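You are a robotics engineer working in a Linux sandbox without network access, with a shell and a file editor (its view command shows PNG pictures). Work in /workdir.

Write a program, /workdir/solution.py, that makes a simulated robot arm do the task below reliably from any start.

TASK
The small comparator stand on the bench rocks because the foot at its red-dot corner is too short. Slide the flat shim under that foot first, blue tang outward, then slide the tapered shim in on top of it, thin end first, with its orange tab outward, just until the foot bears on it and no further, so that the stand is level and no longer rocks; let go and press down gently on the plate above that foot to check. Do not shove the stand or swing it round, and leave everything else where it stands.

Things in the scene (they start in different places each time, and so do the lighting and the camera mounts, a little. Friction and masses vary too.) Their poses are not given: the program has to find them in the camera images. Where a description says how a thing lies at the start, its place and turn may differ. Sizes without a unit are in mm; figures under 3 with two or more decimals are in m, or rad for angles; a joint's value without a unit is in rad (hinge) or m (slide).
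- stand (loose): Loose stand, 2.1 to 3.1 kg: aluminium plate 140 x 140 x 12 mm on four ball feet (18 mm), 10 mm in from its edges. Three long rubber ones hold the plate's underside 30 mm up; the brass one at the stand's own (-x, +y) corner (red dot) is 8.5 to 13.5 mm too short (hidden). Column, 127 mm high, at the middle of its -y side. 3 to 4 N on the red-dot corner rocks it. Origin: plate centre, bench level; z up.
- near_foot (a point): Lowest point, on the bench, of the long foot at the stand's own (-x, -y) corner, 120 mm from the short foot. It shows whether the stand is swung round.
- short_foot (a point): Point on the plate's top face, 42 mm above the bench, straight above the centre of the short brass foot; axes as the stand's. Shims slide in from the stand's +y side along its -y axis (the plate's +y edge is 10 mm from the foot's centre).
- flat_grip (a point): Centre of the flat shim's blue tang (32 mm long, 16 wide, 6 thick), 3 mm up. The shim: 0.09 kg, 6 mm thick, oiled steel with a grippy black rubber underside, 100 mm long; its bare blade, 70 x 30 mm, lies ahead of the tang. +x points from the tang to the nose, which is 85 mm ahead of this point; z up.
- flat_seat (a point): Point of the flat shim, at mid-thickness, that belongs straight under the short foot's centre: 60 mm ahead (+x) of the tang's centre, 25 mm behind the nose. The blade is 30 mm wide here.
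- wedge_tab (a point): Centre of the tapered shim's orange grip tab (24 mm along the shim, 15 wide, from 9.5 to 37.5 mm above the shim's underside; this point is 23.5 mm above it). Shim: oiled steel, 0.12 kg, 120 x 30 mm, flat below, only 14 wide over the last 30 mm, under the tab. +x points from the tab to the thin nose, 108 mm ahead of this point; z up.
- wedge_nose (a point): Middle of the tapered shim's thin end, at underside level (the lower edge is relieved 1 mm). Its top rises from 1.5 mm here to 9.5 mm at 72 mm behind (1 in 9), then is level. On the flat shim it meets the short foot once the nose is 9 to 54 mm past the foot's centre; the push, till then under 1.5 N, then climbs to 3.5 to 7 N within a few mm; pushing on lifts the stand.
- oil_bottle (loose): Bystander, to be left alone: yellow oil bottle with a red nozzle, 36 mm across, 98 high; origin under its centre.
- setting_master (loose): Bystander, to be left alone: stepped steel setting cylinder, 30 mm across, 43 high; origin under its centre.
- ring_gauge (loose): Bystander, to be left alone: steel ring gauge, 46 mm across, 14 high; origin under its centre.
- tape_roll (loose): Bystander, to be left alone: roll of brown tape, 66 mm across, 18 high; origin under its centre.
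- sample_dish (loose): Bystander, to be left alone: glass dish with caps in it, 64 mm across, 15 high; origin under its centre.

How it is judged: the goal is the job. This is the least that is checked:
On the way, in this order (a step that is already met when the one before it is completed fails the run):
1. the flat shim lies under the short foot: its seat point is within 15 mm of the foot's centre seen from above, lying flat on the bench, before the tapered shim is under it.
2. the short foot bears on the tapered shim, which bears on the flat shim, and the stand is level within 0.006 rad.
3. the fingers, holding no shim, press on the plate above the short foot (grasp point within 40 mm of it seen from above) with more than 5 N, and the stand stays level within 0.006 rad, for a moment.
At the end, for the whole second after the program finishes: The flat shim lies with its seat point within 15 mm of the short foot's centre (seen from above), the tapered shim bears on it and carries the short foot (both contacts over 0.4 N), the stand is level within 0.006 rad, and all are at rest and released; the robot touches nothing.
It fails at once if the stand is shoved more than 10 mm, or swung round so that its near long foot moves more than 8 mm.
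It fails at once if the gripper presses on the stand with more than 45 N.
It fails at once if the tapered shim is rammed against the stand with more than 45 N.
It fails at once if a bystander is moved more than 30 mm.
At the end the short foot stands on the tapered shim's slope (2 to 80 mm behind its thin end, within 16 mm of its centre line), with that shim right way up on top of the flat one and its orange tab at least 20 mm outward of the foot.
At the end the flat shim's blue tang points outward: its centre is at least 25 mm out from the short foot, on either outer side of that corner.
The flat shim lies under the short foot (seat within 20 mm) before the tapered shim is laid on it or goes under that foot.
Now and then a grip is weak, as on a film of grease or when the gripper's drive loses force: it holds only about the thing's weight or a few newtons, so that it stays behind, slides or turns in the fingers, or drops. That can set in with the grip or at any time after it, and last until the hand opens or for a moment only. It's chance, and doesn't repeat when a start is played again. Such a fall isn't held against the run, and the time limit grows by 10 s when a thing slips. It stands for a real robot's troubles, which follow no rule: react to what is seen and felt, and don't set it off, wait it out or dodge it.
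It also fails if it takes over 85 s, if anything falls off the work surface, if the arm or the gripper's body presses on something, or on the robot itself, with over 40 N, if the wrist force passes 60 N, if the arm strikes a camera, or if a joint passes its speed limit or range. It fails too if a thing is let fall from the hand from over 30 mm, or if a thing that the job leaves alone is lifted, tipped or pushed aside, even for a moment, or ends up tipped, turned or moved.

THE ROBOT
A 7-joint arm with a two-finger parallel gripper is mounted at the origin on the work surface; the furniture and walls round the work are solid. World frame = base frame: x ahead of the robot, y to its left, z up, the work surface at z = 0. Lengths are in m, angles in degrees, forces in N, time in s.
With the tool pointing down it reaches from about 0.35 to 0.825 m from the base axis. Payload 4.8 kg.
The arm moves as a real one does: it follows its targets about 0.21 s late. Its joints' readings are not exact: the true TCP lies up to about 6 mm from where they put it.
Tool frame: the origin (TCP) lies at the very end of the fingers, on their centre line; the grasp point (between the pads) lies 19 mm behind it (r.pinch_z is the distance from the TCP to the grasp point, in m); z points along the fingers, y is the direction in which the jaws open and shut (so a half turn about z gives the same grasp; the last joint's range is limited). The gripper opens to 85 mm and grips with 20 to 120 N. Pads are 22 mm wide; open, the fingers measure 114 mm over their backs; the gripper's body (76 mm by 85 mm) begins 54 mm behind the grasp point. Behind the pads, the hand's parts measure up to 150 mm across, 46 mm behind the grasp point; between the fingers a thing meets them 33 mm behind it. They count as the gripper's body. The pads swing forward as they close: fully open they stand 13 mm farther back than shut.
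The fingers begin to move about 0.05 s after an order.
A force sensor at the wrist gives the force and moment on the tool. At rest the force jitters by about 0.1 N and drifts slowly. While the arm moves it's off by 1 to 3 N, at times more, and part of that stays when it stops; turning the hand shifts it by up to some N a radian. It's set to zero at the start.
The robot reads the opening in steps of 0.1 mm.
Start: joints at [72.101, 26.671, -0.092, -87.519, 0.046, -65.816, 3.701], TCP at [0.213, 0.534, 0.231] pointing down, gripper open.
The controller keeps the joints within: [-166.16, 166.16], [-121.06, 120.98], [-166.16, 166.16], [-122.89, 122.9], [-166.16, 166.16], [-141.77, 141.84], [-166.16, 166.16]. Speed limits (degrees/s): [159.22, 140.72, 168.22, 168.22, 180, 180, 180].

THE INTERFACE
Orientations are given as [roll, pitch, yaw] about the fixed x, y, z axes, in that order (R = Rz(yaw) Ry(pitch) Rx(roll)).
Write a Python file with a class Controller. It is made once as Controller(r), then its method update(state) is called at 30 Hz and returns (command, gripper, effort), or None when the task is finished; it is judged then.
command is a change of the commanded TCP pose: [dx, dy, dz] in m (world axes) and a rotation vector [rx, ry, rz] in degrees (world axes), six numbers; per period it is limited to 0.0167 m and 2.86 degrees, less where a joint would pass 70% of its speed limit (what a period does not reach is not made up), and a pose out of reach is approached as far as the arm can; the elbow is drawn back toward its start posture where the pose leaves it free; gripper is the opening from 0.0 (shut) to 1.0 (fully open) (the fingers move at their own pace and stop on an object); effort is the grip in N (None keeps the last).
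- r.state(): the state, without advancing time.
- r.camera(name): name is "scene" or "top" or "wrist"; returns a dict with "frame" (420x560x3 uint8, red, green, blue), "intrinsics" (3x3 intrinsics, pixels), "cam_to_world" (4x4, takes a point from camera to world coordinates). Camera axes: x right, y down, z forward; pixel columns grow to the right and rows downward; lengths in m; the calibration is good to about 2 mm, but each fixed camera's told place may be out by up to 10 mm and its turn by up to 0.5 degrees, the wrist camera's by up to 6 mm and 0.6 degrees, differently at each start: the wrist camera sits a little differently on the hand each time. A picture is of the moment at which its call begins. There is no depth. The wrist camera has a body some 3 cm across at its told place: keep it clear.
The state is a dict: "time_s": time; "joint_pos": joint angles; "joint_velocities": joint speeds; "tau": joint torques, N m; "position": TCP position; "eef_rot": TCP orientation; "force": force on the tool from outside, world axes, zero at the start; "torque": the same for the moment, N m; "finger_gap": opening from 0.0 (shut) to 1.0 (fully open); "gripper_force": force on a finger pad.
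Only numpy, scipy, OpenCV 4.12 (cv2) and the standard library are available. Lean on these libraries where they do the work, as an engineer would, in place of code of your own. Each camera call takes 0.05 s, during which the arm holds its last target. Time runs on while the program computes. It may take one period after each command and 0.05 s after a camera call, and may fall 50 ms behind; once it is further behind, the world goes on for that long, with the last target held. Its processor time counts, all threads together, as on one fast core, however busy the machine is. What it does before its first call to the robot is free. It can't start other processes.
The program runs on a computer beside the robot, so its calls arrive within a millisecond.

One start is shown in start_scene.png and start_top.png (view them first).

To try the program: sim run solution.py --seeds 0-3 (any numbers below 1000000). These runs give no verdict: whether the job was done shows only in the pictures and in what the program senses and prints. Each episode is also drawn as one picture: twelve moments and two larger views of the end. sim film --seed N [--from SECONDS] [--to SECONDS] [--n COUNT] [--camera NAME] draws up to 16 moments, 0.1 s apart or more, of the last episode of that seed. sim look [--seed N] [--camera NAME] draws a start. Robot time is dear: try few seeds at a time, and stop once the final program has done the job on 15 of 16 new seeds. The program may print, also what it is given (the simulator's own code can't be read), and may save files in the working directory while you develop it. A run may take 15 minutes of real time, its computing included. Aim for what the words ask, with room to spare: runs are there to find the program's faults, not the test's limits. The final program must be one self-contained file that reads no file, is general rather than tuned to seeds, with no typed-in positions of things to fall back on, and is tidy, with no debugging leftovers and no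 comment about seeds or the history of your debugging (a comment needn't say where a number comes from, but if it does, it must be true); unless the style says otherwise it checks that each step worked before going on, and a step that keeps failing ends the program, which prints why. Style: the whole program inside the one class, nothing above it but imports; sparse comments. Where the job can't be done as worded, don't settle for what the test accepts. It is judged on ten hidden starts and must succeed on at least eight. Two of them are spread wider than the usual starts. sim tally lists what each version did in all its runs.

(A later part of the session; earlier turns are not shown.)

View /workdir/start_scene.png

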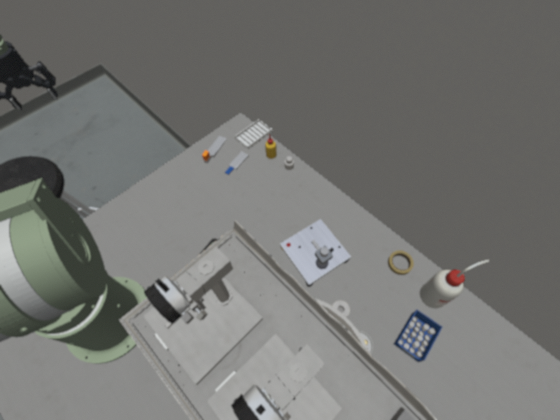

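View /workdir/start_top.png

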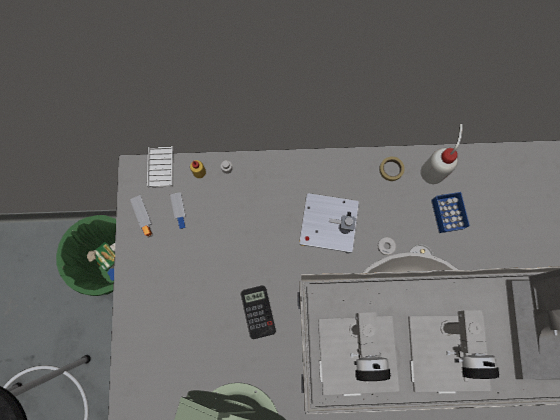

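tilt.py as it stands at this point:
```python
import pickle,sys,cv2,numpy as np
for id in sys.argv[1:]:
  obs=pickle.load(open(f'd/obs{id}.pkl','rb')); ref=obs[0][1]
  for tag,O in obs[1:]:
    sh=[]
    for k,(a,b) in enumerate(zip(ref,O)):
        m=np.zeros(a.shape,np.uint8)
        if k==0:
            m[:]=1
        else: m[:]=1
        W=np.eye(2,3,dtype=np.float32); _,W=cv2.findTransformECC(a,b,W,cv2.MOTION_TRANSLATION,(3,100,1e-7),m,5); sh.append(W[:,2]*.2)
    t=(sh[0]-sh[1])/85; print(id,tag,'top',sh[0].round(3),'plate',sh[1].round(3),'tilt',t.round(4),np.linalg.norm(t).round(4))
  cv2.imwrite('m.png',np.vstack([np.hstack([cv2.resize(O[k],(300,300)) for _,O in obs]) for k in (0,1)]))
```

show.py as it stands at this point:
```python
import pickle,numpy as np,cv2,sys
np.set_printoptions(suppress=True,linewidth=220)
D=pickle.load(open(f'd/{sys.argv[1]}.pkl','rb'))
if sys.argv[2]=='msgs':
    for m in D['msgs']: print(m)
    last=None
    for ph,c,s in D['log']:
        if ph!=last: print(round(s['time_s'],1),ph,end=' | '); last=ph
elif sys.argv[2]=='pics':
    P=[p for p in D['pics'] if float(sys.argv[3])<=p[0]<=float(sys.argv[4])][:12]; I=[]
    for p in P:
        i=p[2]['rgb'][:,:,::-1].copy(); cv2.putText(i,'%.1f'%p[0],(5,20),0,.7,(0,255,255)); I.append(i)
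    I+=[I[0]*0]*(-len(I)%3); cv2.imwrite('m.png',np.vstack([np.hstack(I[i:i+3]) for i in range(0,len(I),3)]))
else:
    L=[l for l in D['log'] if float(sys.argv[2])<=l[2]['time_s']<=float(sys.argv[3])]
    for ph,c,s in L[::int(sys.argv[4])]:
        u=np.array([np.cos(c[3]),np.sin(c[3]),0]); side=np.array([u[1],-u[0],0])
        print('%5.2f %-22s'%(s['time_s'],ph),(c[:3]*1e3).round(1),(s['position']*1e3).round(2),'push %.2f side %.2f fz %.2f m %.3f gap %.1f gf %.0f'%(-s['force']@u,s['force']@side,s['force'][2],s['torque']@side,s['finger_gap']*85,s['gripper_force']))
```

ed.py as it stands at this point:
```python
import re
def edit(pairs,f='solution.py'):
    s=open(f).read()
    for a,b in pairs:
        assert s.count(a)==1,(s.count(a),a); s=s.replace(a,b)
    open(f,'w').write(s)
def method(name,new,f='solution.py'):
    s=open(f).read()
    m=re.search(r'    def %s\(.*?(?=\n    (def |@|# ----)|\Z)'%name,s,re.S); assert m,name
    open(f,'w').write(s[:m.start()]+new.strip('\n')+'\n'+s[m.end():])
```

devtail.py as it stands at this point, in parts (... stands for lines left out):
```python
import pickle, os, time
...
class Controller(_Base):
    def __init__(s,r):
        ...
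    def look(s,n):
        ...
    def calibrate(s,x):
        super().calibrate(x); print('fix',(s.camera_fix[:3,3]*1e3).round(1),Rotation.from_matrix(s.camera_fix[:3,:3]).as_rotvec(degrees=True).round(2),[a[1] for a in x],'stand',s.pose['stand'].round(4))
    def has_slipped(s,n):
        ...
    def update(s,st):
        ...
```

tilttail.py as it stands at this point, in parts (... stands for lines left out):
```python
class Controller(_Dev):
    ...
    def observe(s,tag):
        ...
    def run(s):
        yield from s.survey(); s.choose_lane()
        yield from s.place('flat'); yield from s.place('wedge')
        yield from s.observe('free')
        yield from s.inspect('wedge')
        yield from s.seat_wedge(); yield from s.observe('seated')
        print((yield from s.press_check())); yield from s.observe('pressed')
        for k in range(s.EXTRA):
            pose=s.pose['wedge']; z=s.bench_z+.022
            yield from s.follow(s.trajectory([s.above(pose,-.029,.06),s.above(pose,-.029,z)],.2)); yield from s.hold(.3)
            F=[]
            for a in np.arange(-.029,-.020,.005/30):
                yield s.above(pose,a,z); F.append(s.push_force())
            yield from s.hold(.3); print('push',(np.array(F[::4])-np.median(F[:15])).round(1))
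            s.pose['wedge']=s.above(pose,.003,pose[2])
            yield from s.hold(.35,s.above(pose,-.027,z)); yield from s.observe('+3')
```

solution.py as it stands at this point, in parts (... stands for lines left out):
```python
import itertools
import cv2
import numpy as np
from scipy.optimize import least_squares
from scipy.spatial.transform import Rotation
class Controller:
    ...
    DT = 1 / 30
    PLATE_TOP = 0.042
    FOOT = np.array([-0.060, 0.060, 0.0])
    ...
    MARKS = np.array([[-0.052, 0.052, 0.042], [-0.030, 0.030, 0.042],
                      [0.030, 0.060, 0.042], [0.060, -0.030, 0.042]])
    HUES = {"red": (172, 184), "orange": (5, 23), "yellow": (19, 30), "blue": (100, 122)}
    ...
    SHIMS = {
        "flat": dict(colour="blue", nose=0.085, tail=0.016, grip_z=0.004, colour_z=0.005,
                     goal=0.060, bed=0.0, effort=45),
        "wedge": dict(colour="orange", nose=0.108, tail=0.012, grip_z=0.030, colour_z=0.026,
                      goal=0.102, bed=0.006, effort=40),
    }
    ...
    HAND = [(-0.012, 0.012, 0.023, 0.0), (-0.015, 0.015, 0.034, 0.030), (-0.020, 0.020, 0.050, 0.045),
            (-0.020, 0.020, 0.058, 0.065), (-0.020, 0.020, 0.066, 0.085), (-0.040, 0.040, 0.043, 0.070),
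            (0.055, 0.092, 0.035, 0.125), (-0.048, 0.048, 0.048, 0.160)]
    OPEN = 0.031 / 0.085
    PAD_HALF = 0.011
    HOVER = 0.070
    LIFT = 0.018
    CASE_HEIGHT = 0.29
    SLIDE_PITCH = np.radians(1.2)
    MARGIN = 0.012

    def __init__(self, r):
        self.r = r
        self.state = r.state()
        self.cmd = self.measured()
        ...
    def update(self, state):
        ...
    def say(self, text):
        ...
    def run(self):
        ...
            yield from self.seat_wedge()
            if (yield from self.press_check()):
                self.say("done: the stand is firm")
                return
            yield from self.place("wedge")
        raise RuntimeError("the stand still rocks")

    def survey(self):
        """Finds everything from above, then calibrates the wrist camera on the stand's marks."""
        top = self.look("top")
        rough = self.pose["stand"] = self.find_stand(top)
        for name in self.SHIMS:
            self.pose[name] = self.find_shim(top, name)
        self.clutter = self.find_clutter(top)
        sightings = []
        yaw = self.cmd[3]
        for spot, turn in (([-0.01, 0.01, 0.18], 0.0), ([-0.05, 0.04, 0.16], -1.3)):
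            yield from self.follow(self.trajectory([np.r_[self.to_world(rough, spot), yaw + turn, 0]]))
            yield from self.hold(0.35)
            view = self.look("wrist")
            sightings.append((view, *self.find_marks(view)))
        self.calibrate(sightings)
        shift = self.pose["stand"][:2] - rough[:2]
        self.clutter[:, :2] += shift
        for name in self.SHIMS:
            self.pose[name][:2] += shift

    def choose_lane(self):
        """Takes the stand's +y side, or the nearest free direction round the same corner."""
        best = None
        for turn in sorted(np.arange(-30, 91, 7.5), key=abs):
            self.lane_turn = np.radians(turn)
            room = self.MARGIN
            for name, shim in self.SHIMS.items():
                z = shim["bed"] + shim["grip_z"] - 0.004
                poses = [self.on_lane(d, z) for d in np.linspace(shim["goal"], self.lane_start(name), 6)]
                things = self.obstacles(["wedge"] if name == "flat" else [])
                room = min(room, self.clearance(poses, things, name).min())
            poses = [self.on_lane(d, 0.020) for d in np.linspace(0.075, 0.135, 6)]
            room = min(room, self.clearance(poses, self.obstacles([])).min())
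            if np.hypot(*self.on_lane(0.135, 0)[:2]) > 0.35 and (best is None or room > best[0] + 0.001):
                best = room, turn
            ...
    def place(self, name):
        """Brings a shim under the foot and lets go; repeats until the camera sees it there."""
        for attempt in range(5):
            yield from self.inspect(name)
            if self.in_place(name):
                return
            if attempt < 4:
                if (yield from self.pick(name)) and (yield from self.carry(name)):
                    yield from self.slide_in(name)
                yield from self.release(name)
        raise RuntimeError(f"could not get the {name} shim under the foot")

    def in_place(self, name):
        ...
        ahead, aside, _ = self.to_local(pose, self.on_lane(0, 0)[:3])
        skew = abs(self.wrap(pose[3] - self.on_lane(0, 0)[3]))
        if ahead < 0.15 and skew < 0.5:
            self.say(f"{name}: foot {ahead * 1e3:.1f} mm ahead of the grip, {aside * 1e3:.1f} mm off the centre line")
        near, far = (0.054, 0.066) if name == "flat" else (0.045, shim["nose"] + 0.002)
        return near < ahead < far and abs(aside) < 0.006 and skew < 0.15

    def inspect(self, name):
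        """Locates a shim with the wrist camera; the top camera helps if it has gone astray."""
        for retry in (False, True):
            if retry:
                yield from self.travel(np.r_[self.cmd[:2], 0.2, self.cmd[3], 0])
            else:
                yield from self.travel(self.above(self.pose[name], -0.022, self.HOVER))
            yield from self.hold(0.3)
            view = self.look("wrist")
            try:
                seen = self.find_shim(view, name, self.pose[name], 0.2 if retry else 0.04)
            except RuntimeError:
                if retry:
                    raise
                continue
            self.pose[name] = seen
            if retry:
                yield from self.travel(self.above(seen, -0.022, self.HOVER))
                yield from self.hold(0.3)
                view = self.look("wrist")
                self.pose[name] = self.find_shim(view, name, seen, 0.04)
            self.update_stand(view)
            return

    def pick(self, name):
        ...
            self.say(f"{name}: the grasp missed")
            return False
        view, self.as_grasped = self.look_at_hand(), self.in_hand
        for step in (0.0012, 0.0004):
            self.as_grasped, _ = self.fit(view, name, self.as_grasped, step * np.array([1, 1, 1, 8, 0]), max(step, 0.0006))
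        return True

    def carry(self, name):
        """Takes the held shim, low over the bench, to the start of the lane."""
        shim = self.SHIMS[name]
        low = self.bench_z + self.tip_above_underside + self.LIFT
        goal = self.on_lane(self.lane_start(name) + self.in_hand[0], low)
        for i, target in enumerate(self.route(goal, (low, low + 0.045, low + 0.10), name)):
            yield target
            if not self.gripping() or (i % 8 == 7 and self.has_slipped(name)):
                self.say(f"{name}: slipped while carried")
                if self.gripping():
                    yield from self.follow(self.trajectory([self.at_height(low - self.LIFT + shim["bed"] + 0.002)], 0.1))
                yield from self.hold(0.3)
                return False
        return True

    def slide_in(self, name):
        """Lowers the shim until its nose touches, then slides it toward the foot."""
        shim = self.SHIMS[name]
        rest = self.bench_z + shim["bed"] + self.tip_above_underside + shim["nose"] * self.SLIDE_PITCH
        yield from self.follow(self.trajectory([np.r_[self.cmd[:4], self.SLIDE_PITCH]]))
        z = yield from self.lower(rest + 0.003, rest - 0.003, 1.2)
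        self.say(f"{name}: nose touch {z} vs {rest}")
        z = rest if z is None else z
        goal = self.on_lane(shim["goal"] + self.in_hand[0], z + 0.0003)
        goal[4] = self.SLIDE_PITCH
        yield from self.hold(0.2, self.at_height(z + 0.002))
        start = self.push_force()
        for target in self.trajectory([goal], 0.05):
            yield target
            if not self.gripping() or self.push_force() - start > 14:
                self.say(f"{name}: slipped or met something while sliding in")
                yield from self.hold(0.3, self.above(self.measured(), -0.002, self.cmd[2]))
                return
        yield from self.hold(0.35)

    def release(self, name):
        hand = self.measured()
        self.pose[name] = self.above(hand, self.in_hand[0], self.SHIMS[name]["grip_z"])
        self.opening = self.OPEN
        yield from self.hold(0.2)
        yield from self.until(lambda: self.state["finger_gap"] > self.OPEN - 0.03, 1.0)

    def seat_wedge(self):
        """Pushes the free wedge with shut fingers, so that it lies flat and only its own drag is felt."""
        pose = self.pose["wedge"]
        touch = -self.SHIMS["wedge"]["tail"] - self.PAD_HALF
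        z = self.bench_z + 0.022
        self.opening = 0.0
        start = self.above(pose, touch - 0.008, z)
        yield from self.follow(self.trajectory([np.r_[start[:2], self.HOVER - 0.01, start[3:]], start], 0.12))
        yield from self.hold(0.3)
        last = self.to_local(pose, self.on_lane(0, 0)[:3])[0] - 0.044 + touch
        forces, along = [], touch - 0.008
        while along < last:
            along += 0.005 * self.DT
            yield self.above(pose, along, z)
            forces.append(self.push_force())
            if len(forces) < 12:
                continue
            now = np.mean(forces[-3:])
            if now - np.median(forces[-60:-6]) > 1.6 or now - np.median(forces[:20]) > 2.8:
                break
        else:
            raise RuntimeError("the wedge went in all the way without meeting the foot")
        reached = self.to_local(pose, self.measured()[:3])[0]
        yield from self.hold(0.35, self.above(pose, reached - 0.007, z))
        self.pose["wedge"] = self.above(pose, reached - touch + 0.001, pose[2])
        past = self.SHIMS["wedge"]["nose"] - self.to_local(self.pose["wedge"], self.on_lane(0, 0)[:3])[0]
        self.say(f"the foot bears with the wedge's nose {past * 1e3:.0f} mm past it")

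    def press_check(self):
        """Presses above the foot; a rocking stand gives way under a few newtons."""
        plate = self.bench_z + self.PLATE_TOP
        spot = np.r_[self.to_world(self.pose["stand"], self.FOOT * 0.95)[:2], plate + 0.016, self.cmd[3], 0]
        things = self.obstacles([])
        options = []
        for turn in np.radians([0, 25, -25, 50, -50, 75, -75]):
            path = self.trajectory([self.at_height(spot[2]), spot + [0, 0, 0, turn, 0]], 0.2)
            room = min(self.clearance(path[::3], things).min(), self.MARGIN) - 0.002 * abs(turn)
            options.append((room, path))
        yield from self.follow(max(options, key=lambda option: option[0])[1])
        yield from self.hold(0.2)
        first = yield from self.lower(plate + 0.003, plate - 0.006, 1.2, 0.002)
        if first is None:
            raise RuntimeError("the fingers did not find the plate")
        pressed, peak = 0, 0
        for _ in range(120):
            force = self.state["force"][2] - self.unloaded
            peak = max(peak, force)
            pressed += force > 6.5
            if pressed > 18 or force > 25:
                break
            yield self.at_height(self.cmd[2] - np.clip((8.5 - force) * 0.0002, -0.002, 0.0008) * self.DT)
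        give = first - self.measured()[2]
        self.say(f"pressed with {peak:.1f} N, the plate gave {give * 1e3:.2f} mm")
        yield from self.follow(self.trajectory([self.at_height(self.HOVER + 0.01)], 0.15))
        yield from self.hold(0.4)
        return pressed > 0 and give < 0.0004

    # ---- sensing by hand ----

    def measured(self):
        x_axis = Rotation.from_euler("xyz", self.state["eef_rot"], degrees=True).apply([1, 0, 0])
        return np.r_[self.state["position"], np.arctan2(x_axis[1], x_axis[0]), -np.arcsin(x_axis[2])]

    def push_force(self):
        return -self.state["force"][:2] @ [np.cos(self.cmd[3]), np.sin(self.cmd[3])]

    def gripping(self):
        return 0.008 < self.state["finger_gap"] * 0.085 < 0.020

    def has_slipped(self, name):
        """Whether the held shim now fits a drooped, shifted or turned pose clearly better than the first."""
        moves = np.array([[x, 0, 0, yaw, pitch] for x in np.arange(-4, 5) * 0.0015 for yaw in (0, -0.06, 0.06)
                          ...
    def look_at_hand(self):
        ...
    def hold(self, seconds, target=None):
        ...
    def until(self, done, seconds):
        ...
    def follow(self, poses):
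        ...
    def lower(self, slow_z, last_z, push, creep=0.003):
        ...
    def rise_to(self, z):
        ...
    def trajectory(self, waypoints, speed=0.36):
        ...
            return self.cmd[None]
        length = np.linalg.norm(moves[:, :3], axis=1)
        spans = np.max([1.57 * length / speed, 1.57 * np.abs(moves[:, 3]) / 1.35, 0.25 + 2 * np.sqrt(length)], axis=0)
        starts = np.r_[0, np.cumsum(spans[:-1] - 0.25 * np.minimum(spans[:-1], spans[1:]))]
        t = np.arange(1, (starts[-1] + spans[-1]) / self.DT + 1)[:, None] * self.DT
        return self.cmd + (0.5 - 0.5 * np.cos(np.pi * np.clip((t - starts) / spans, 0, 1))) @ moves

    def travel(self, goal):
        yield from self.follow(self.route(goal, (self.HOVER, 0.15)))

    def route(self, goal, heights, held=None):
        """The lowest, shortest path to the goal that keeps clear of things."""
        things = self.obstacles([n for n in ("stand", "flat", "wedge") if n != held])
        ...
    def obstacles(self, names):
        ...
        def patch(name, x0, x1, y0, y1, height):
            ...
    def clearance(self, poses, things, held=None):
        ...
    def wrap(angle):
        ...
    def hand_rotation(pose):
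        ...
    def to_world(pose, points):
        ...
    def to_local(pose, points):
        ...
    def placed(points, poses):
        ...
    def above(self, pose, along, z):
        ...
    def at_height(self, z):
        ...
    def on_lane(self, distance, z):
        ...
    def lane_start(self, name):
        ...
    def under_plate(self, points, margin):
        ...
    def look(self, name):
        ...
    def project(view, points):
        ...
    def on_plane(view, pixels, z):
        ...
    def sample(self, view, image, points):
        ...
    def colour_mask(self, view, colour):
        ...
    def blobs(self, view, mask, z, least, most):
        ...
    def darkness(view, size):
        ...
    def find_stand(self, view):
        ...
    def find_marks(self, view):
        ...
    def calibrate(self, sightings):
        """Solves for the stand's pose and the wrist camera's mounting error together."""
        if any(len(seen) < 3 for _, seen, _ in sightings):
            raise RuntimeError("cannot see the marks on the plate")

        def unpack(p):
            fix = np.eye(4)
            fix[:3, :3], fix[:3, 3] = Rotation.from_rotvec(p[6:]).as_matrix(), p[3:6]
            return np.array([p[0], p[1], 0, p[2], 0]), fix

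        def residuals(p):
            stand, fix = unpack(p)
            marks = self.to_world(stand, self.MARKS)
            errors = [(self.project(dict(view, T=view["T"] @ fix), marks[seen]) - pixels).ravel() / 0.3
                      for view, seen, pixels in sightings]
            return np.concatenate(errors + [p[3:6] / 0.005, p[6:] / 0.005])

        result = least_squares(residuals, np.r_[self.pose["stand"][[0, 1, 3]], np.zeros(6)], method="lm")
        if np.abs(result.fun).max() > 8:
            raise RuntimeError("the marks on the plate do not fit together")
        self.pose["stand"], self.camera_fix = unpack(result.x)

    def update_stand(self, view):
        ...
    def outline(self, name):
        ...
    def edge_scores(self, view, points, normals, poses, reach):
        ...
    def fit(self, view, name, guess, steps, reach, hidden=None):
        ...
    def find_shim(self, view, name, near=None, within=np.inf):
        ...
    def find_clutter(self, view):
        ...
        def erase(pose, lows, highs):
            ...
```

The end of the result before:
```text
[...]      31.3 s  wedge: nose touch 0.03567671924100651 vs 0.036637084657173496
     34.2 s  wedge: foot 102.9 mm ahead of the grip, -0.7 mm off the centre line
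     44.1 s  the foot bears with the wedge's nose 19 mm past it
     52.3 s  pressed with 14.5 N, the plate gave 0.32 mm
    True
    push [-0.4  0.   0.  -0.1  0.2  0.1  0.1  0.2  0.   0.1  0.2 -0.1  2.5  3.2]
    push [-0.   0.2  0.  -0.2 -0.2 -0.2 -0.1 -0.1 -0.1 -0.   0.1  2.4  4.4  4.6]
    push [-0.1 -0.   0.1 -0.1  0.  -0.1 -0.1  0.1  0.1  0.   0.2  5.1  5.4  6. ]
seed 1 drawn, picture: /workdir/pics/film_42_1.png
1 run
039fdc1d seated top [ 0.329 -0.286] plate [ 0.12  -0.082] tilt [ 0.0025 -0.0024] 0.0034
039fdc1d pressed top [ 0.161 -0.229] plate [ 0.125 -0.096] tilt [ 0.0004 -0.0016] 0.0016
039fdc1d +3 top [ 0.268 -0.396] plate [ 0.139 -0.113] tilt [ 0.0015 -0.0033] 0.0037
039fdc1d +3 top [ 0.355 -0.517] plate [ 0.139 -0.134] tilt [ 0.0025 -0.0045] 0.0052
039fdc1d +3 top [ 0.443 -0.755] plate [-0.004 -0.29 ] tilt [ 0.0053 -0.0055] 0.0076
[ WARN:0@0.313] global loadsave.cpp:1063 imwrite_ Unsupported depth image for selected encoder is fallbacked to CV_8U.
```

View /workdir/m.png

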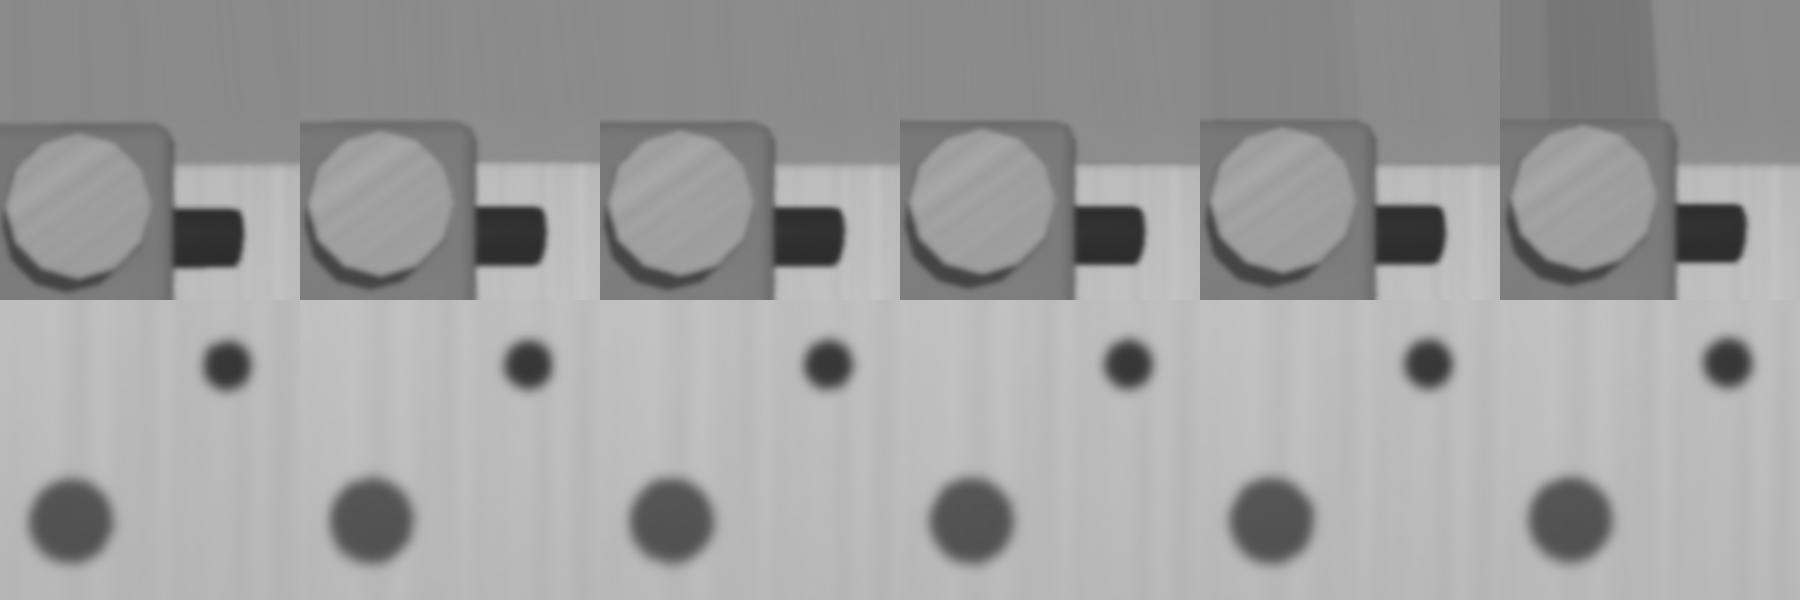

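```bash
cd /workdir; python3 - <<'E'
s=open('tilt.py').read()
s=s.replace("        if k==0:\n            m[:]=1","        if k==0:\n            cv2.circle(m,(52,137),54,1,-1)")
open('tilt.py','w').write(s)
E
python3 tilt.py 039fdc1d 2>/dev/null; python3 -c "
import pickle,numpy as np
D=pickle.load(open('d/039fdc1d.pkl','rb'))
print([(round(s['time_s'],2),p,s['force'].round()) for p,c,s in D['log'] if np.linalg.norm(s['force'])>25][::2])";python3 show.py 039fdc1d 10.5 14.5 3;  python3 show.py 039fdc1d 18 22 4; python3 show.py 039fdc1d 42 44.2 3; python3 show.py 039fdc1d 50.8 52.9 2
```

```text
039fdc1d seated top [ 0.317 -0.381] plate [ 0.12  -0.082] tilt [ 0.0023 -0.0035] 0.0042
039fdc1d pressed top [ 0.314 -0.417] plate [ 0.125 -0.096] tilt [ 0.0022 -0.0038] 0.0044
039fdc1d +3 top [ 0.482 -0.632] plate [ 0.139 -0.113] tilt [ 0.004  -0.0061] 0.0073
039fdc1d +3 top [ 0.58 -0.8 ] plate [ 0.139 -0.134] tilt [ 0.0052 -0.0078] 0.0094
039fdc1d +3 top [ 0.685 -1.144] plate [-0.004 -0.29 ] tilt [ 0.0081 -0.01  ] 0.0129
[(20.27, 'place/slide_in', array([-6., 18., 22.])), (20.33, 'place/slide_in', array([-6., 26., 39.])), (20.4, 'place/slide_in', array([-5., 20., 28.])), (20.47, 'place/slide_in', array([-4., 24., 36.])), (20.53, 'place/slide_in', array([-5., 19., 27.])), (20.6, 'place/slide_in', array([-4., 22., 34.])), (20.67, 'place/slide_in', array([-5., 27., 44.])), (20.73, 'place/slide_in', array([-8., 26., 39.])), (20.8, 'place/slide_in', array([-8., 21., 30.]))]
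10.52 place/pick             [459.2 165.6   4. ] [459.24 165.97   5.11] push 4.53 side 0.14 fz 0.31 m -0.017 gap 31.0 gf 0
10.62 place/pick             [459.2 165.6   3.7] [459.31 166.01   4.91] push 4.39 side -0.10 fz 0.17 m -0.012 gap 31.0 gf 0
10.72 place/pick             [459.2 165.6   3.4] [459.37 166.05   4.71] push 4.67 side 0.08 fz 0.12 m -0.018 gap 31.0 gf 0
10.82 place/pick             [459.2 165.6   3.1] [459.44 166.09   4.53] push 4.54 side -0.04 fz 0.16 m -0.014 gap 31.0 gf 0
10.92 place/pick             [459.2 165.6   2.8] [459.51 166.13   4.34] push 4.41 side 0.00 fz 0.01 m -0.019 gap 31.0 gf 0
11.02 place/pick             [459.2 165.6   2.5] [459.47 166.1    3.96] push 4.45 side -0.01 fz 0.20 m -0.022 gap 31.0 gf 0
11.12 place/pick             [459.2 165.6   2.2] [459.31 166.01   3.42] push 4.43 side -0.01 fz 0.10 m -0.025 gap 31.0 gf 0
11.22 place/pick             [459.2 165.6   1.9] [459.21 165.96   2.97] push 4.45 side -0.01 fz 0.19 m -0.014 gap 31.0 gf 0
11.32 place/pick             [459.2 165.6   1.6] [459.24 165.97   2.71] push 4.47 side 0.03 fz 0.11 m -0.029 gap 31.0 gf 0
11.42 place/pick             [459.2 165.6   1.3] [459.32 166.02   2.54] push 4.47 side 0.12 fz -0.04 m -0.017 gap 31.0 gf 0
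11.52 place/pick             [459.2 165.6   7.7] [459.34 166.03   2.39] push 5.99 side -0.09 fz 9.29 m -0.312 gap 31.0 gf 5
11.62 place/pick             [459.2 165.6   7.9] [459.39 165.96   2.38] push 9.40 side -4.00 fz 11.34 m -0.948 gap 31.0 gf 6
11.72 place/pick             [459.2 165.6   8.1] [459.69 165.75   2.64] push 4.63 side 0.60 fz -0.05 m -0.038 gap 31.0 gf 0
11.82 place/pick             [459.2 165.6   4.9] [459.03 165.34   3.79] push 4.88 side 0.32 fz -0.12 m -0.045 gap 31.0 gf 0
11.92 place/pick             [459.2 165.6   4.9] [459.68 165.73   5.1 ] push 4.69 side 0.12 fz 0.02 m -0.021 gap 31.0 gf 0
12.02 place/pick             [459.2 165.6   4.9] [460.08 166.29   5.62] push 4.38 side 0.35 fz -0.06 m -0.023 gap 31.0 gf 0
12.12 place/pick             [459.2 165.6   4.9] [459.62 166.2    5.48] push 4.51 side 0.18 fz -0.15 m -0.031 gap 31.0 gf 0
12.22 place/pick             [459.2 165.6   4.9] [458.99 165.79   5.22] push 4.45 side 0.18 fz -0.17 m -0.033 gap 29.7 gf 0
12.32 place/pick             [459.2 165.6   4.9] [459.04 165.78   5.25] push 4.99 side 1.45 fz 4.25 m -0.088 gap 15.4 gf 9
12.42 place/pick             [459.2 165.6   4.9] [459.28 165.88   5.5 ] push 4.95 side 0.55 fz -0.33 m -0.065 gap 13.9 gf 44
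12.52 place/pick             [459.2 165.6   4.9] [459.42 166.06   5.6 ] push 4.84 side 0.20 fz -0.25 m -0.051 gap 13.9 gf 44
12.62 place/pick             [459.2 165.6   4.9] [459.51 166.15   5.61] push 4.73 side 0.17 fz -0.27 m -0.048 gap 13.9 gf 44
12.72 place/pick             [459.2 165.6   4.9] [459.61 166.18   5.63] push 4.95 side 0.15 fz -0.35 m -0.048 gap 13.9 gf 44
12.87 place/carry            [459.2 165.6   6.1] [459.07 165.93   5.51] push 4.46 side -0.02 fz -0.41 m 0.012 gap 13.9 gf 44
12.97 place/carry            [459.2 165.6  12.3] [458.97 165.82   5.78] push 4.17 side -0.13 fz -0.65 m -0.010 gap 13.9 gf 44
13.07 place/carry            [459.2 165.6  22.6] [457.75 165.43   7.83] push 4.60 side 0.06 fz -1.07 m -0.048 gap 13.9 gf 44
13.22 place/carry            [459.2 165.6  35.4] [456.72 165.67  16.61] push 4.12 side 0.09 fz -0.56 m -0.049 gap 13.9 gf 44
13.32 place/carry            [459.2 165.6  48.3] [455.86 164.52  25.29] push 4.12 side -0.63 fz -1.21 m -0.033 gap 13.9 gf 44
13.47 place/carry            [459.2 165.6  59.4] [456.05 163.39  42.44] push 5.06 side 0.69 fz -0.53 m -0.071 gap 13.9 gf 44
13.57 place/carry            [458.9 163.8  66.5] [459.13 165.5   53.59] push 4.44 side 0.24 fz -0.37 m -0.042 gap 13.9 gf 44
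13.67 place/carry            [458.  158.5  68.6] [459.95 165.95  61.57] push 4.07 side -0.28 fz -0.63 m -0.050 gap 13.9 gf 44
13.82 place/carry            [456.6 149.8  68.6] [459.91 160.42  67.76] push 4.21 side 0.83 fz -1.32 m -0.067 gap 13.7 gf 44
13.92 place/carry            [454.7 138.1  68.6] [460.31 155.93  69.23] push 5.05 side 0.67 fz -0.89 m -0.056 gap 13.7 gf 44
14.02 place/carry            [452.4 123.7  68.6] [460.31 150.98  70.13] push 4.60 side 0.63 fz -1.10 m -0.052 gap 13.7 gf 44
14.17 place/carry            [449.7 107.2  68.6] [457.37 135.08  70.59] push 4.76 side 1.25 fz 0.40 m -0.054 gap 13.7 gf 44
14.27 place/carry            [446.8  89.1  68.6] [454.19 123.4   70.56] push 5.53 side 2.17 fz -0.68 m -0.084 gap 13.7 gf 44
14.42 place/carry            [443.8  70.   68.6] [451.1  100.75  71.52] push 5.72 side 3.03 fz -1.42 m -0.053 gap 13.7 gf 44
18.00 place/slide_in         [425.5 -43.2   8.4] [425.76 -42.65   9.72] push 6.38 side 5.66 fz -0.62 m -0.044 gap 13.7 gf 44
18.13 place/slide_in         [425.5 -43.2   8. ] [425.79 -42.69   9.37] push 6.34 side 5.71 fz -0.71 m -0.034 gap 13.7 gf 44
18.27 place/slide_in         [425.5 -43.2   7.6] [425.83 -42.71   9.03] push 6.09 side 5.59 fz -0.70 m -0.046 gap 13.7 gf 44
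18.40 place/slide_in         [425.5 -43.2   7.2] [425.88 -42.72   8.7 ] push 6.03 side 5.54 fz -0.67 m -0.042 gap 13.7 gf 44
18.53 place/slide_in         [425.5 -43.2   6.8] [425.94 -42.72   8.38] push 6.11 side 5.78 fz -0.47 m -0.041 gap 13.7 gf 44
18.67 place/slide_in         [425.5 -43.2   6.4] [425.98 -42.71   8.03] push 5.94 side 5.66 fz -0.67 m -0.032 gap 13.7 gf 44
18.80 place/slide_in         [425.5 -43.2   6. ] [425.75 -42.76   7.34] push 5.94 side 5.59 fz -0.80 m -0.046 gap 13.7 gf 44
18.93 place/slide_in         [425.5 -43.2   5.6] [425.57 -42.8    6.74] push 5.81 side 5.63 fz -0.47 m -0.036 gap 13.7 gf 44
19.07 place/slide_in         [425.5 -43.2   5.2] [425.62 -42.78   6.4 ] push 5.76 side 5.78 fz -0.38 m -0.031 gap 13.7 gf 44
19.20 place/slide_in         [425.5 -43.2   4.8] [425.7  -42.78   6.11] push 5.84 side 5.94 fz -0.22 m -0.019 gap 13.7 gf 44
19.33 place/slide_in         [425.5 -43.2   4.4] [425.8  -42.76   5.83] push 5.80 side 5.97 fz -0.01 m -0.009 gap 13.7 gf 44
19.47 place/slide_in         [425.5 -43.2   4. ] [425.89 -42.74   5.54] push 5.82 side 5.97 fz 0.21 m -0.019 gap 13.7 gf 44
19.60 place/slide_in         [425.5 -43.2   3.6] [425.77 -42.75   4.93] push 6.90 side 5.69 fz 6.47 m -0.202 gap 13.9 gf 45
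19.73 place/slide_in         [425.5 -43.2   6.9] [425.76 -42.85   4.81] push 14.49 side 4.15 fz 17.61 m -1.712 gap 13.9 gf 46
19.87 place/slide_in         [425.6 -43.4   6.9] [425.69 -43.22   4.85] push 12.99 side 4.41 fz 13.04 m -1.413 gap 13.9 gf 46
20.00 place/slide_in         [425.8 -45.2   6.9] [425.64 -43.61   4.9 ] push 10.70 side 4.67 fz 8.48 m -0.929 gap 13.9 gf 45
20.13 place/slide_in         [426.3 -48.8   6.7] [425.46 -45.06   4.95] push 8.56 side 5.12 fz 4.12 m -0.444 gap 13.9 gf 44
20.27 place/slide_in         [426.9 -53.7   6.5] [425.26 -47.51   4.77] push 18.30 side 3.62 fz 22.18 m -2.372 gap 13.9 gf 47
20.40 place/slide_in         [427.7 -59.7   6.3] [424.9  -50.82   4.44] push 20.85 side 2.75 fz 27.74 m -2.837 gap 13.9 gf 49
20.53 place/slide_in         [428.5 -66.2   6.1] [423.87 -56.02   4.18] push 19.06 side 2.11 fz 26.52 m -2.462 gap 13.9 gf 49
20.67 place/slide_in         [429.3 -72.8   5.9] [422.76 -61.82   4.02] push 27.51 side 1.33 fz 43.76 m -4.220 gap 13.9 gf 51
20.80 place/slide_in         [430.1 -78.8   5.6] [423.29 -67.77   4.16] push 21.81 side 5.67 fz 29.54 m -3.084 gap 13.9 gf 49
20.93 place/slide_in         [430.8 -83.8   5.5] [424.28 -75.03   4.42] push 8.09 side 5.57 fz 3.26 m -0.297 gap 13.9 gf 47
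21.07 place/slide_in         [431.3 -87.5   5.3] [425.49 -80.99   4.85] push 6.84 side 6.23 fz 1.33 m -0.088 gap 13.9 gf 47
21.20 place/slide_in         [431.5 -89.5   5.2] [428.98 -85.21   5.47] push 6.72 side 5.64 fz 0.17 m -0.031 gap 13.9 gf 46
21.33 place/slide_in         [431.5 -89.8   5.2] [430.72 -87.87   5.52] push 6.90 side 5.68 fz 0.68 m -0.062 gap 13.9 gf 46
21.47 place/slide_in         [431.5 -89.8   5.2] [430.93 -88.89   5.39] push 6.88 side 5.81 fz 0.84 m -0.074 gap 13.9 gf 46
21.60 place/slide_in         [431.5 -89.8   5.2] [430.93 -89.11   5.15] push 6.90 side 6.20 fz 1.05 m -0.051 gap 13.9 gf 47
21.73 place/release          [431.5 -89.8   5.2] [430.97 -89.21   4.93] push 6.02 side 5.70 fz 0.42 m -0.012 gap 19.6 gf 0
21.87 place/inspect          [431.5 -89.8   5.5] [431.01 -89.28   4.72] push 6.08 side 5.72 fz 0.36 m -0.015 gap 31.0 gf 0
22.00 place/inspect          [431.5 -89.8  11.9] [431.19 -89.49   4.83] push 6.19 side 5.79 fz -0.15 m -0.018 gap 31.0 gf 0
42.02 seat_wedge             [422.8 -29.8  25.1] [423.25 -28.48  26.26] push 6.69 side 5.86 fz -0.03 m -0.074 gap 0.0 gf 0
42.12 seat_wedge             [422.9 -30.3  25.1] [423.33 -28.93  26.29] push 6.38 side 5.67 fz 0.04 m -0.077 gap 0.0 gf 0
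42.22 seat_wedge             [423.  -30.8  25.1] [423.42 -29.4   26.32] push 6.61 side 5.78 fz -0.00 m -0.081 gap 0.0 gf 0
42.32 seat_wedge             [423.  -31.3  25.1] [423.5  -29.86  26.34] push 6.52 side 5.61 fz 0.14 m -0.081 gap 0.0 gf 0
42.42 seat_wedge             [423.1 -31.8  25.1] [423.59 -30.32  26.37] push 6.66 side 5.83 fz -0.11 m -0.076 gap 0.0 gf 0
42.52 seat_wedge             [423.2 -32.3  25.1] [423.54 -30.81  26.21] push 6.67 side 5.53 fz 0.24 m -0.099 gap 0.0 gf 0
42.62 seat_wedge             [423.2 -32.8  25.1] [423.36 -31.32  25.89] push 6.79 side 5.78 fz 0.14 m -0.099 gap 0.0 gf 0
42.72 seat_wedge             [423.3 -33.3  25.1] [423.25 -31.82  25.67] push 6.96 side 5.68 fz 0.32 m -0.112 gap 0.0 gf 0
42.82 seat_wedge             [423.4 -33.8  25.1] [423.32 -32.56  25.68] push 6.59 side 5.80 fz -0.32 m -0.136 gap 0.0 gf 0
42.92 seat_wedge             [423.4 -34.3  25.1] [423.4  -33.01  25.71] push 6.80 side 5.98 fz -0.55 m -0.159 gap 0.0 gf 0
43.02 seat_wedge             [423.5 -34.8  25.1] [423.49 -33.47  25.74] push 6.98 side 5.99 fz -0.40 m -0.175 gap 0.0 gf 0
43.12 seat_wedge             [423.6 -35.3  25.1] [423.59 -33.92  25.77] push 7.19 side 6.03 fz -0.53 m -0.201 gap 0.0 gf 0
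43.22 seat_wedge             [423.6 -35.8  25.1] [423.68 -34.38  25.8 ] push 7.54 side 5.98 fz -0.46 m -0.244 gap 0.0 gf 1
43.32 seat_wedge             [423.7 -36.3  25.1] [423.77 -34.84  25.83] push 7.73 side 6.02 fz -0.50 m -0.281 gap 0.0 gf 1
43.42 seat_wedge             [423.8 -36.8  25.1] [423.87 -35.3   25.86] push 7.76 side 5.77 fz -0.46 m -0.327 gap 0.0 gf 1
43.52 seat_wedge             [423.9 -37.3  25.1] [423.96 -35.76  25.89] push 7.95 side 5.72 fz -0.46 m -0.358 gap 0.0 gf 1
43.62 seat_wedge             [423.9 -37.8  25.1] [424.06 -36.22  25.92] push 8.22 side 5.61 fz -0.41 m -0.403 gap 0.0 gf 1
43.72 seat_wedge             [424.  -38.3  25.1] [424.15 -36.68  25.96] push 8.32 side 5.48 fz -0.48 m -0.442 gap 0.0 gf 1
43.82 seat_wedge/hold        [422.9 -30.1  25.1] [424.22 -37.2   25.95] push 8.53 side 5.33 fz -0.46 m -0.490 gap 0.0 gf 1
43.92 seat_wedge/hold        [422.9 -30.1  25.1] [424.15 -37.12  25.82] push 5.54 side 5.51 fz 0.10 m 0.006 gap 0.0 gf 0
44.02 seat_wedge/hold        [422.9 -30.1  25.1] [424.35 -34.6   25.8 ] push 6.13 side 5.67 fz 0.31 m -0.021 gap 0.0 gf 0
44.12 seat_wedge/hold        [422.9 -30.1  25.1] [424.57 -31.83  25.8 ] push 6.09 side 5.65 fz 0.25 m -0.026 gap 0.0 gf 0
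50.80 press_check/lower      [ 442.1 -151.6   44.6] [ 442.29 -151.16   45.68] push 5.79 side 5.61 fz 0.73 m -0.013 gap 0.0 gf 0
50.87 press_check/lower      [ 442.1 -151.6   44.5] [ 442.29 -151.17   45.55] push 5.86 side 5.51 fz 0.70 m -0.014 gap 0.0 gf 0
50.93 press_check/lower      [ 442.1 -151.6   44.3] [ 442.29 -151.17   45.42] push 6.04 side 5.54 fz 0.74 m -0.014 gap 0.0 gf 0
51.00 press_check/lower      [ 442.1 -151.6   44.2] [ 442.29 -151.17   45.29] push 5.93 side 5.50 fz 0.70 m -0.013 gap 0.0 gf 0
51.07 press_check/lower      [ 442.1 -151.6   44.1] [ 442.29 -151.18   45.15] push 6.07 side 5.54 fz 0.71 m -0.011 gap 0.0 gf 0
51.13 press_check/lower      [ 442.1 -151.6   43.9] [ 442.29 -151.18   45.02] push 6.06 side 5.54 fz 0.67 m -0.017 gap 0.0 gf 0
51.20 press_check/lower      [ 442.1 -151.6   43.8] [ 442.29 -151.18   44.88] push 6.17 side 5.44 fz 0.47 m -0.004 gap 0.0 gf 0
51.27 press_check/lower      [ 442.1 -151.6   43.7] [ 442.29 -151.18   44.75] push 6.11 side 5.74 fz 0.42 m -0.014 gap 0.0 gf 0
51.33 press_check/lower      [ 442.1 -151.6   43.5] [ 442.29 -151.18   44.62] push 6.01 side 5.68 fz 0.47 m -0.019 gap 0.0 gf 0
51.40 press_check/lower      [ 442.1 -151.6   43.4] [ 442.29 -151.18   44.48] push 6.03 side 5.56 fz 0.50 m -0.008 gap 0.0 gf 0
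51.47 press_check/lower      [ 442.1 -151.6   43.3] [ 442.29 -151.18   44.35] push 6.15 side 5.70 fz 0.42 m -0.018 gap 0.0 gf 0
51.53 press_check/lower      [ 442.1 -151.6   43.1] [ 442.29 -151.18   44.24] push 6.38 side 5.75 fz 3.16 m -0.120 gap -0.0 gf 1
51.60 press_check            [ 442.1 -151.6   43.1] [ 442.3  -151.18   44.15] push 7.12 side 6.43 fz 5.79 m -0.221 gap -0.0 gf 3
51.67 press_check            [ 442.1 -151.6   43.1] [ 442.3  -151.17   44.09] push 7.67 side 6.81 fz 7.99 m -0.302 gap 0.0 gf 4
51.73 press_check            [ 442.1 -151.6   43. ] [ 442.3  -151.17   44.05] push 7.93 side 6.95 fz 9.58 m -0.357 gap 0.0 gf 5
51.80 press_check            [ 442.1 -151.6   43.1] [ 442.3  -151.17   44.02] push 8.13 side 7.01 fz 10.59 m -0.396 gap 0.0 gf 5
51.87 press_check            [ 442.1 -151.6   43.1] [ 442.3  -151.17   44.  ] push 8.11 side 7.07 fz 11.59 m -0.431 gap 0.0 gf 6
51.93 press_check            [ 442.1 -151.6   43.1] [ 442.29 -151.17   43.98] push 8.46 side 7.25 fz 12.27 m -0.451 gap 0.0 gf 6
52.00 press_check            [ 442.1 -151.6   43.2] [ 442.29 -151.17   43.97] push 8.47 side 7.34 fz 12.90 m -0.480 gap 0.0 gf 6
52.07 press_check            [ 442.1 -151.6   43.2] [ 442.29 -151.17   43.95] push 8.48 side 7.38 fz 13.53 m -0.504 gap 0.0 gf 7
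52.13 press_check            [ 442.1 -151.6   43.3] [ 442.29 -151.17   43.94] push 8.67 side 7.29 fz 14.16 m -0.527 gap 0.0 gf 7
52.20 press_check            [ 442.1 -151.6   43.3] [ 442.29 -151.17   43.93] push 8.87 side 7.35 fz 14.57 m -0.557 gap 0.0 gf 7
52.27 press_check            [ 442.1 -151.6   43.4] [ 442.29 -151.18   43.92] push 8.97 side 7.48 fz 15.16 m -0.600 gap 0.0 gf 7
52.33 press_check/follow     [ 442.1 -151.6   44.4] [ 442.29 -151.18   43.91] push 9.17 side 7.50 fz 15.67 m -0.630 gap 0.0 gf 8
52.40 press_check/follow     [ 442.1 -151.6   47.3] [ 442.29 -151.19   43.9 ] push 9.89 side 7.49 fz 15.76 m -0.758 gap 0.0 gf 8
52.47 press_check/follow     [ 442.1 -151.6   51.7] [ 442.28 -151.23   43.91] push 11.62 side 7.31 fz 15.62 m -1.107 gap 0.0 gf 8
52.53 press_check/follow     [ 442.1 -151.6   57.2] [ 442.25 -151.29   44.03] push 11.26 side 5.07 fz 8.24 m -1.042 gap 0.0 gf 4
52.60 press_check/follow     [ 442.1 -151.6   63.3] [ 440.92 -151.05   45.12] push 5.70 side 5.55 fz -0.07 m -0.013 gap 0.0 gf 0
52.67 press_check/follow     [ 442.1 -151.6   69.1] [ 438.47 -150.2    47.89] push 5.57 side 5.71 fz -0.18 m -0.015 gap 0.0 gf 0
52.73 press_check/follow     [ 442.1 -151.6   74.1] [ 436.87 -149.65   52.64] push 6.33 side 5.83 fz -0.22 m -0.036 gap 0.0 gf 0
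52.80 press_check/follow     [ 442.1 -151.6   77.8] [ 436.04 -150.05   59.09] push 6.16 side 5.89 fz -0.04 m -0.026 gap 0.0 gf 0
52.87 press_check/follow     [ 442.1 -151.6   79.8] [ 437.51 -150.98   66.59] push 6.78 side 5.86 fz 0.33 m -0.020 gap 0.0 gf 0
```

```bash
cd /workdir; python3 - <<'E'
from ed import *
method('survey','''
    def survey(self):
        """Finds everything from above, then calibrates the wrist camera on the stand's marks."""
        top = self.look("top")
        self.pose["stand"] = self.find_stand(top)
        for name in self.SHIMS:
            self.pose[name] = self.find_shim(top, name)
        self.clutter = self.find_clutter(top)
        sightings = []
        yaw = self.cmd[3]
        for spot, turn, margin in (([-0.01, 0.01, 0.18], 0.0, 0.045), ([-0.05, 0.04, 0.16], -1.3, 0.025)):
            pose = np.r_[self.to_world(self.pose["stand"], spot), yaw + turn, 0]
            steps = (0, -0.015, 0.015, -0.03, 0.03, -0.05, -0.07)
            yield from self.safest([self.trajectory([pose + [dx, 0, 0, 0, 0]]) for dx in steps], margin)
            yield from self.hold(0.35)
            view = self.look("wrist")
            seen, pixels = self.find_marks(view)
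            if len(seen) < 3 or seen[0] != 0:
                raise RuntimeError("cannot see the marks on the plate")
            sightings.append((view, seen, pixels))
            self.shift_map(self.on_plane(view, pixels[0], self.PLATE_TOP) - self.to_world(self.pose["stand"], self.MARKS[0]))
        stand, self.camera_fix = self.calibrate(sightings)
        self.shift_map(stand[:3] - self.pose["stand"][:3])
        self.pose["stand"] = stand

    def shift_map(self, shift):
        self.clutter[:, :2] += shift[:2]
        for pose in self.pose.values():
            pose[:2] += shift[:2]
''')
edit([('''        if any(len(seen) < 3 for _, seen, _ in sightings):
            raise RuntimeError("cannot see the marks on the plate")

''',''),('self.pose["stand"], self.camera_fix = unpack(result.x)','return unpack(result.x)'),
("    def travel(",'''    def safest(self, paths, margin):
        """Follows the first path that keeps the margin from the clutter, or else the roomiest."""
        rooms = [min(self.clearance(path[::4], self.clutter).min(), margin) for path in paths]
        yield from self.follow(paths[np.argmax(rooms)])

    def travel('''),
("np.radians(1.2)","np.radians(1.8)"),
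('''            yield from self.inspect(name)
            if self.in_place(name):
                return
''','''            view = yield from self.inspect(name)
            if name == "wedge" and attempt and self.flat_knocked(view):
                yield from self.place("flat")
                yield from self.inspect(name)
            if self.in_place(name):
                return
'''),
("    def inspect(",'''    def flat_knocked(self, view):
        """Whether the flat shim shows out of place beside a wedge that was dropped."""
        ahead, aside, _ = self.to_local(self.pose["wedge"], self.pose["flat"][:3])
        if -0.04 < ahead < 0.135 and abs(aside) < 0.035:
            return False
        try:
            self.pose["flat"] = self.find_shim(view, "flat", self.pose["flat"], 0.04)
        except RuntimeError:
            return False
        return not self.in_place("flat")

    def inspect('''),
("            self.update_stand(view)\n            return\n","            self.update_stand(view)\n            return view\n"),
])
method('carry','''
    def carry(self, name):
        """Takes the held shim, low over the bench, to the start of the lane."""
        rest = self.bench_z + self.tip_above_underside
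        low = rest + self.LIFT
        goal = self.on_lane(self.lane_start(name) + self.in_hand[0], low)
        path = self.route(goal, (low, low + 0.040, low + 0.095), name)
        for i, target in enumerate(path):
            yield target
            if not self.gripping():
                self.say(f"{name}: dropped")
                yield from self.hold(0.3)
                return False
            if i % 8 == 7 and self.has_slipped(name):
                self.say(f"{name}: slipping, setting it down")
                yield from self.set_down(name, path, i, rest)
                return False
        return True

    def set_down(self, name, path, index, rest):
        """Lowers the held shim at the nearest free spot on its path."""
        things = self.obstacles(["stand", "wedge"] if name == "flat" else ["stand"])
        spots = sorted(range(0, len(path), 3), key=lambda i: abs(i - index))
        free = next((i for i in spots if self.clearance([np.r_[path[i, :2], rest, path[i, 3:]]], things, name).min() > 0.005), 0)
        yield from self.follow(path[index:free:1 if free > index else -1])
        end = rest + self.SHIMS[name]["bed"] + 0.003
        yield from self.lower(end - 0.002, end, 6, 0.006)
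        yield from self.hold(0.1, self.at_height(self.measured()[2]))
''')
method('slide_in','''
    def slide_in(self, name):
        """Feels for the shim's bed, then slides it toward the foot with only its nose down."""
        shim = self.SHIMS[name]
        rest = self.bench_z + shim["bed"] + self.tip_above_underside
        yield from self.follow(self.trajectory([np.r_[self.cmd[:4], self.SLIDE_PITCH]]))
        if name == "flat":
            # The thin tang turns softly in the pads, so the first firm touch is the tang's own.
            z = yield from self.lower(rest + 0.002, rest - 0.005, 2.5)
            if z is not None:
                yield from self.rise_to(z + 0.0024)
        else:
            nose_down = rest + shim["nose"] * self.SLIDE_PITCH
            z = yield from self.lower(nose_down + 0.001, rest - 0.003, 1.0)
            if z is not None:
                yield self.at_height(z + 0.0004)
        if z is None or not self.gripping():
            self.say(f"{name}: lost before it was slid in")
            return
        self.say(f"{name}: touch {(z - rest) * 1e3:.1f}")
        goal = self.on_lane(shim["goal"] + self.in_hand[0], self.cmd[2])
        goal[4] = self.SLIDE_PITCH
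        start, raised = self.push_force(), 0.0
        for target in self.trajectory([goal], 0.04):
            if self.state["force"][2] - self.unloaded > 5:
                raised = min(raised + 0.0002, 0.003)
            yield target + [0, 0, raised, 0, 0]
            if not self.gripping() or self.push_force() - start > 12:
                self.say(f"{name}: slipped or met something while sliding in")
                yield from self.hold(0.3, self.above(self.measured(), -0.002, self.cmd[2]))
                return
        yield from self.hold(0.35)
''')
method('seat_wedge','''
    def seat_wedge(self):
        """Pushes the free wedge with shut fingers, so that it lies flat and only its own drag is felt."""
        shim, pose = self.SHIMS["wedge"], self.pose["wedge"]
        touch = -shim["tail"] - self.PAD_HALF
        z = self.bench_z + 0.022
        self.opening = 0.0
        along = touch - 0.009
        yield from self.follow(self.trajectory([self.above(pose, along, self.HOVER - 0.01), self.above(pose, along, z)], 0.12))
        yield from self.hold(0.3)
        foot = self.to_local(pose, self.on_lane(0, 0)[:3])[0]
        pushes = []
        while not self.foot_bears(pushes):
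            if shim["nose"] + along - touch - foot > 0.066:
                yield from self.hold(0.5, self.above(pose, along - 0.008, z))
                raise RuntimeError("the wedge went in all the way without meeting the foot")
            along += 0.005 * self.DT
            yield self.above(pose, along, z)
            pushes.append(self.fine_push_force())
        reached = self.to_local(pose, self.measured()[:3])[0]
        yield from self.hold(0.35, self.above(pose, reached - 0.007, z))
        travel = reached + 0.001 - touch
        self.pose["wedge"] = self.above(pose, travel, pose[2])
        self.say(f"the foot bears with the wedge's nose {(shim['nose'] + travel - foot) * 1e3:.0f} mm past it")

    @staticmethod
    def foot_bears(pushes):
        """The foot shows as a steady climb in the push; merely meeting the tab is one small step."""
        if len(pushes) < 24:
            return False
        before, between, now = np.reshape(pushes[-15:], (3, 5)).mean(axis=1)
        climbing = min(between - before, now - between) > 0.12 and now - np.median(pushes[-75:-15]) > 0.85
        return climbing or now - np.median(pushes[:15]) > 2.6
''')
method('press_check','''
    def press_check(self):
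        """Presses above the foot; a rocking stand gives way under a few newtons."""
        plate = self.bench_z + self.PLATE_TOP
        spot = np.r_[self.to_world(self.pose["stand"], self.FOOT * 0.95)[:2], plate + 0.014, self.cmd[3], 0]
        yield from self.safest([self.trajectory([self.at_height(spot[2] + 0.004), spot + [0, 0, 0, turn, 0]], 0.2)
                                for turn in np.radians([0, 25, -25, 50, -50, 75, -75])], self.MARGIN)
        yield from self.hold(0.2)
        first = yield from self.lower(plate + 0.002, plate - 0.006, 1.2, 0.002)
        if first is None:
            raise RuntimeError("the fingers did not find the plate")
        forces, give = [], None
        for _ in range(120):
            force = self.state["force"][2] - self.unloaded
            if force > 6.5:
                forces.append(force)
                give = first - self.measured()[2] if give is None else give
            if len(forces) > 15 or force > 20 or first - self.measured()[2] > 0.0015:
                break
            yield self.at_height(self.cmd[2] - np.clip((7.5 - force) * 0.0004, -0.003, 0.001) * self.DT)
        firm = give is not None and give < 0.0005
        self.say(f"pressed with {max(forces):.1f} N: the plate gave {give * 1e3:.2f} mm" if firm else "the stand gives way")
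        yield from self.hold(0.2, self.at_height(plate + 0.006))
        yield from self.follow(self.trajectory([self.at_height(self.HOVER + 0.01)], 0.15))
        yield from self.hold(0.4)
        return firm
''')
edit([("    def gripping(",'''    def fine_push_force(self):
        """The push at the fingertips, read from the wrist moment, which is far less noisy than the force."""
        return self.state["torque"][:2] @ [-np.sin(self.cmd[3]), np.cos(self.cmd[3])] / self.WRIST_TO_PADS

    def gripping('''),("    HOVER =","    WRIST_TO_PADS = 0.18\n    HOVER =")])
s=open('devtail.py').read()
s=s.replace("super().calibrate(x); print('fix',(s.camera_fix[:3,3]*1e3).round(1),Rotation.from_matrix(s.camera_fix[:3,:3]).as_rotvec(degrees=True).round(2),[a[1] for a in x],'stand',s.pose['stand'].round(4))",
"st,f=super().calibrate(x); print('fix',(f[:3,3]*1e3).round(1),[len(a[1]) for a in x],'stand',st.round(3)); return st,f")
open('devtail.py','w').write(s)
s=open('tilttail.py').read()
s=s[:s.index("        for k in range(s.EXTRA)")]
s=s.replace("        print((yield from s.press_check())); yield from s.observe('pressed')\n","")
s+='''
        Z=[]
        for x,y,z in ((-.055,.05,.042),(.055,.05,.042),(.055,.095,0),(-.105,.095,0)):
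            q=np.r_[s.to_world(s.pose['stand'],[x,y,0])[:2],.06,s.cmd[3],0]
            yield from s.follow(s.trajectory([s.at_height(.06),q]))
            Z.append((yield from s.lower(s.bench_z+z+.001,s.bench_z+z-.006,1.0,.002))); yield from s.hold(.25,s.at_height(Z[-1]+.006))
        print('Z',np.array(Z)*1e3,'tilt x (short corner high +)',(Z[0]-Z[1])/.11-(Z[3]-Z[2])/.16)
'''
open('tilttail.py','w').write(s)
E
cat solution.py devtail.py tilttail.py > dev.py; sim run dev.py --seeds 9,11 | tee o.txt; python3 tilt.py $(awk '/ id /{print $2}' o.txt) 2>/dev/null
```

```text
seed 9: ran (80.02 s, 0.12 s of it while the program computed)
  peaks (forces smoothed over 0.04 s; joint_speed as a share of its limit): {'wrist_N': 49.32, 'joint_speed': 0.38}
  printed:
    id 03bc4d04
    fix [-1.8 -1.3  5. ] [4, 4] stand [ 0.517 -0.095  0.     0.091  0.   ]
      5.3 s  way in: 0 degrees off the stand's +y side
     20.0 s  flat: touch -0.7
     23.9 s  flat: foot 59.6 mm ahead of the grip, -1.4 mm off the centre line
     29.3 s  wedge: slipping, setting it down
     31.8 s  flat: foot 60.9 mm ahead of the grip, -0.5 mm off the centre line
     31.8 s  wedge: foot 131.5 mm ahead of the grip, -63.9 mm off the centre line
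     34.4 s  wedge: slipping, setting it down
     36.9 s  wedge: foot 136.1 mm ahead of the grip, -53.5 mm off the centre line
     42.0 s  wedge: touch 3.0
     44.9 s  wedge: foot 102.9 mm ahead of the grip, 0.1 mm off the centre line
     58.1 s  the foot bears with the wedge's nose 35 mm past it
    Z [43.94824404 44.91267907  3.53472746  2.4027952 ] tilt x (short corner high +) -0.0016930145364505746
seed 11: stopped at 51.27 s: the arm or the gripper's body pressed on something with over 40 N (arm wrist1 on wall_y1_c0) (51.27 s)
  peaks (forces smoothed over 0.04 s; joint_speed as a share of its limit): {'wrist_N': 26.46, 'joint_speed': 0.38}
  printed:
    id 03a60b4b
    fix [-1.4 -4.9  0.9] [4, 4] stand [ 0.603 -0.253  0.    -0.13   0.   ]
      6.1 s  way in: 0 degrees off the stand's +y side
     17.9 s  flat: touch 0.2
     21.7 s  flat: foot 59.5 mm ahead of the grip, -1.2 mm off the centre line
     32.0 s  wedge: touch 2.6
     34.9 s  wedge: foot 102.9 mm ahead of the grip, -0.2 mm off the centre line
     42.8 s  the foot bears with the wedge's nose 8 mm past it
seed 9 drawn, picture: /workdir/pics/film_44_9.png
seed 11 drawn, picture: /workdir/pics/film_44_11.png
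2 run
03bc4d04 seated top [ 0.199 -0.158] plate [ 0.055 -0.035] tilt [ 0.0017 -0.0014] 0.0022
03a60b4b seated top [ 0.103 -0.119] plate [ 0.022 -0.014] tilt [ 0.0009 -0.0012] 0.0016
```

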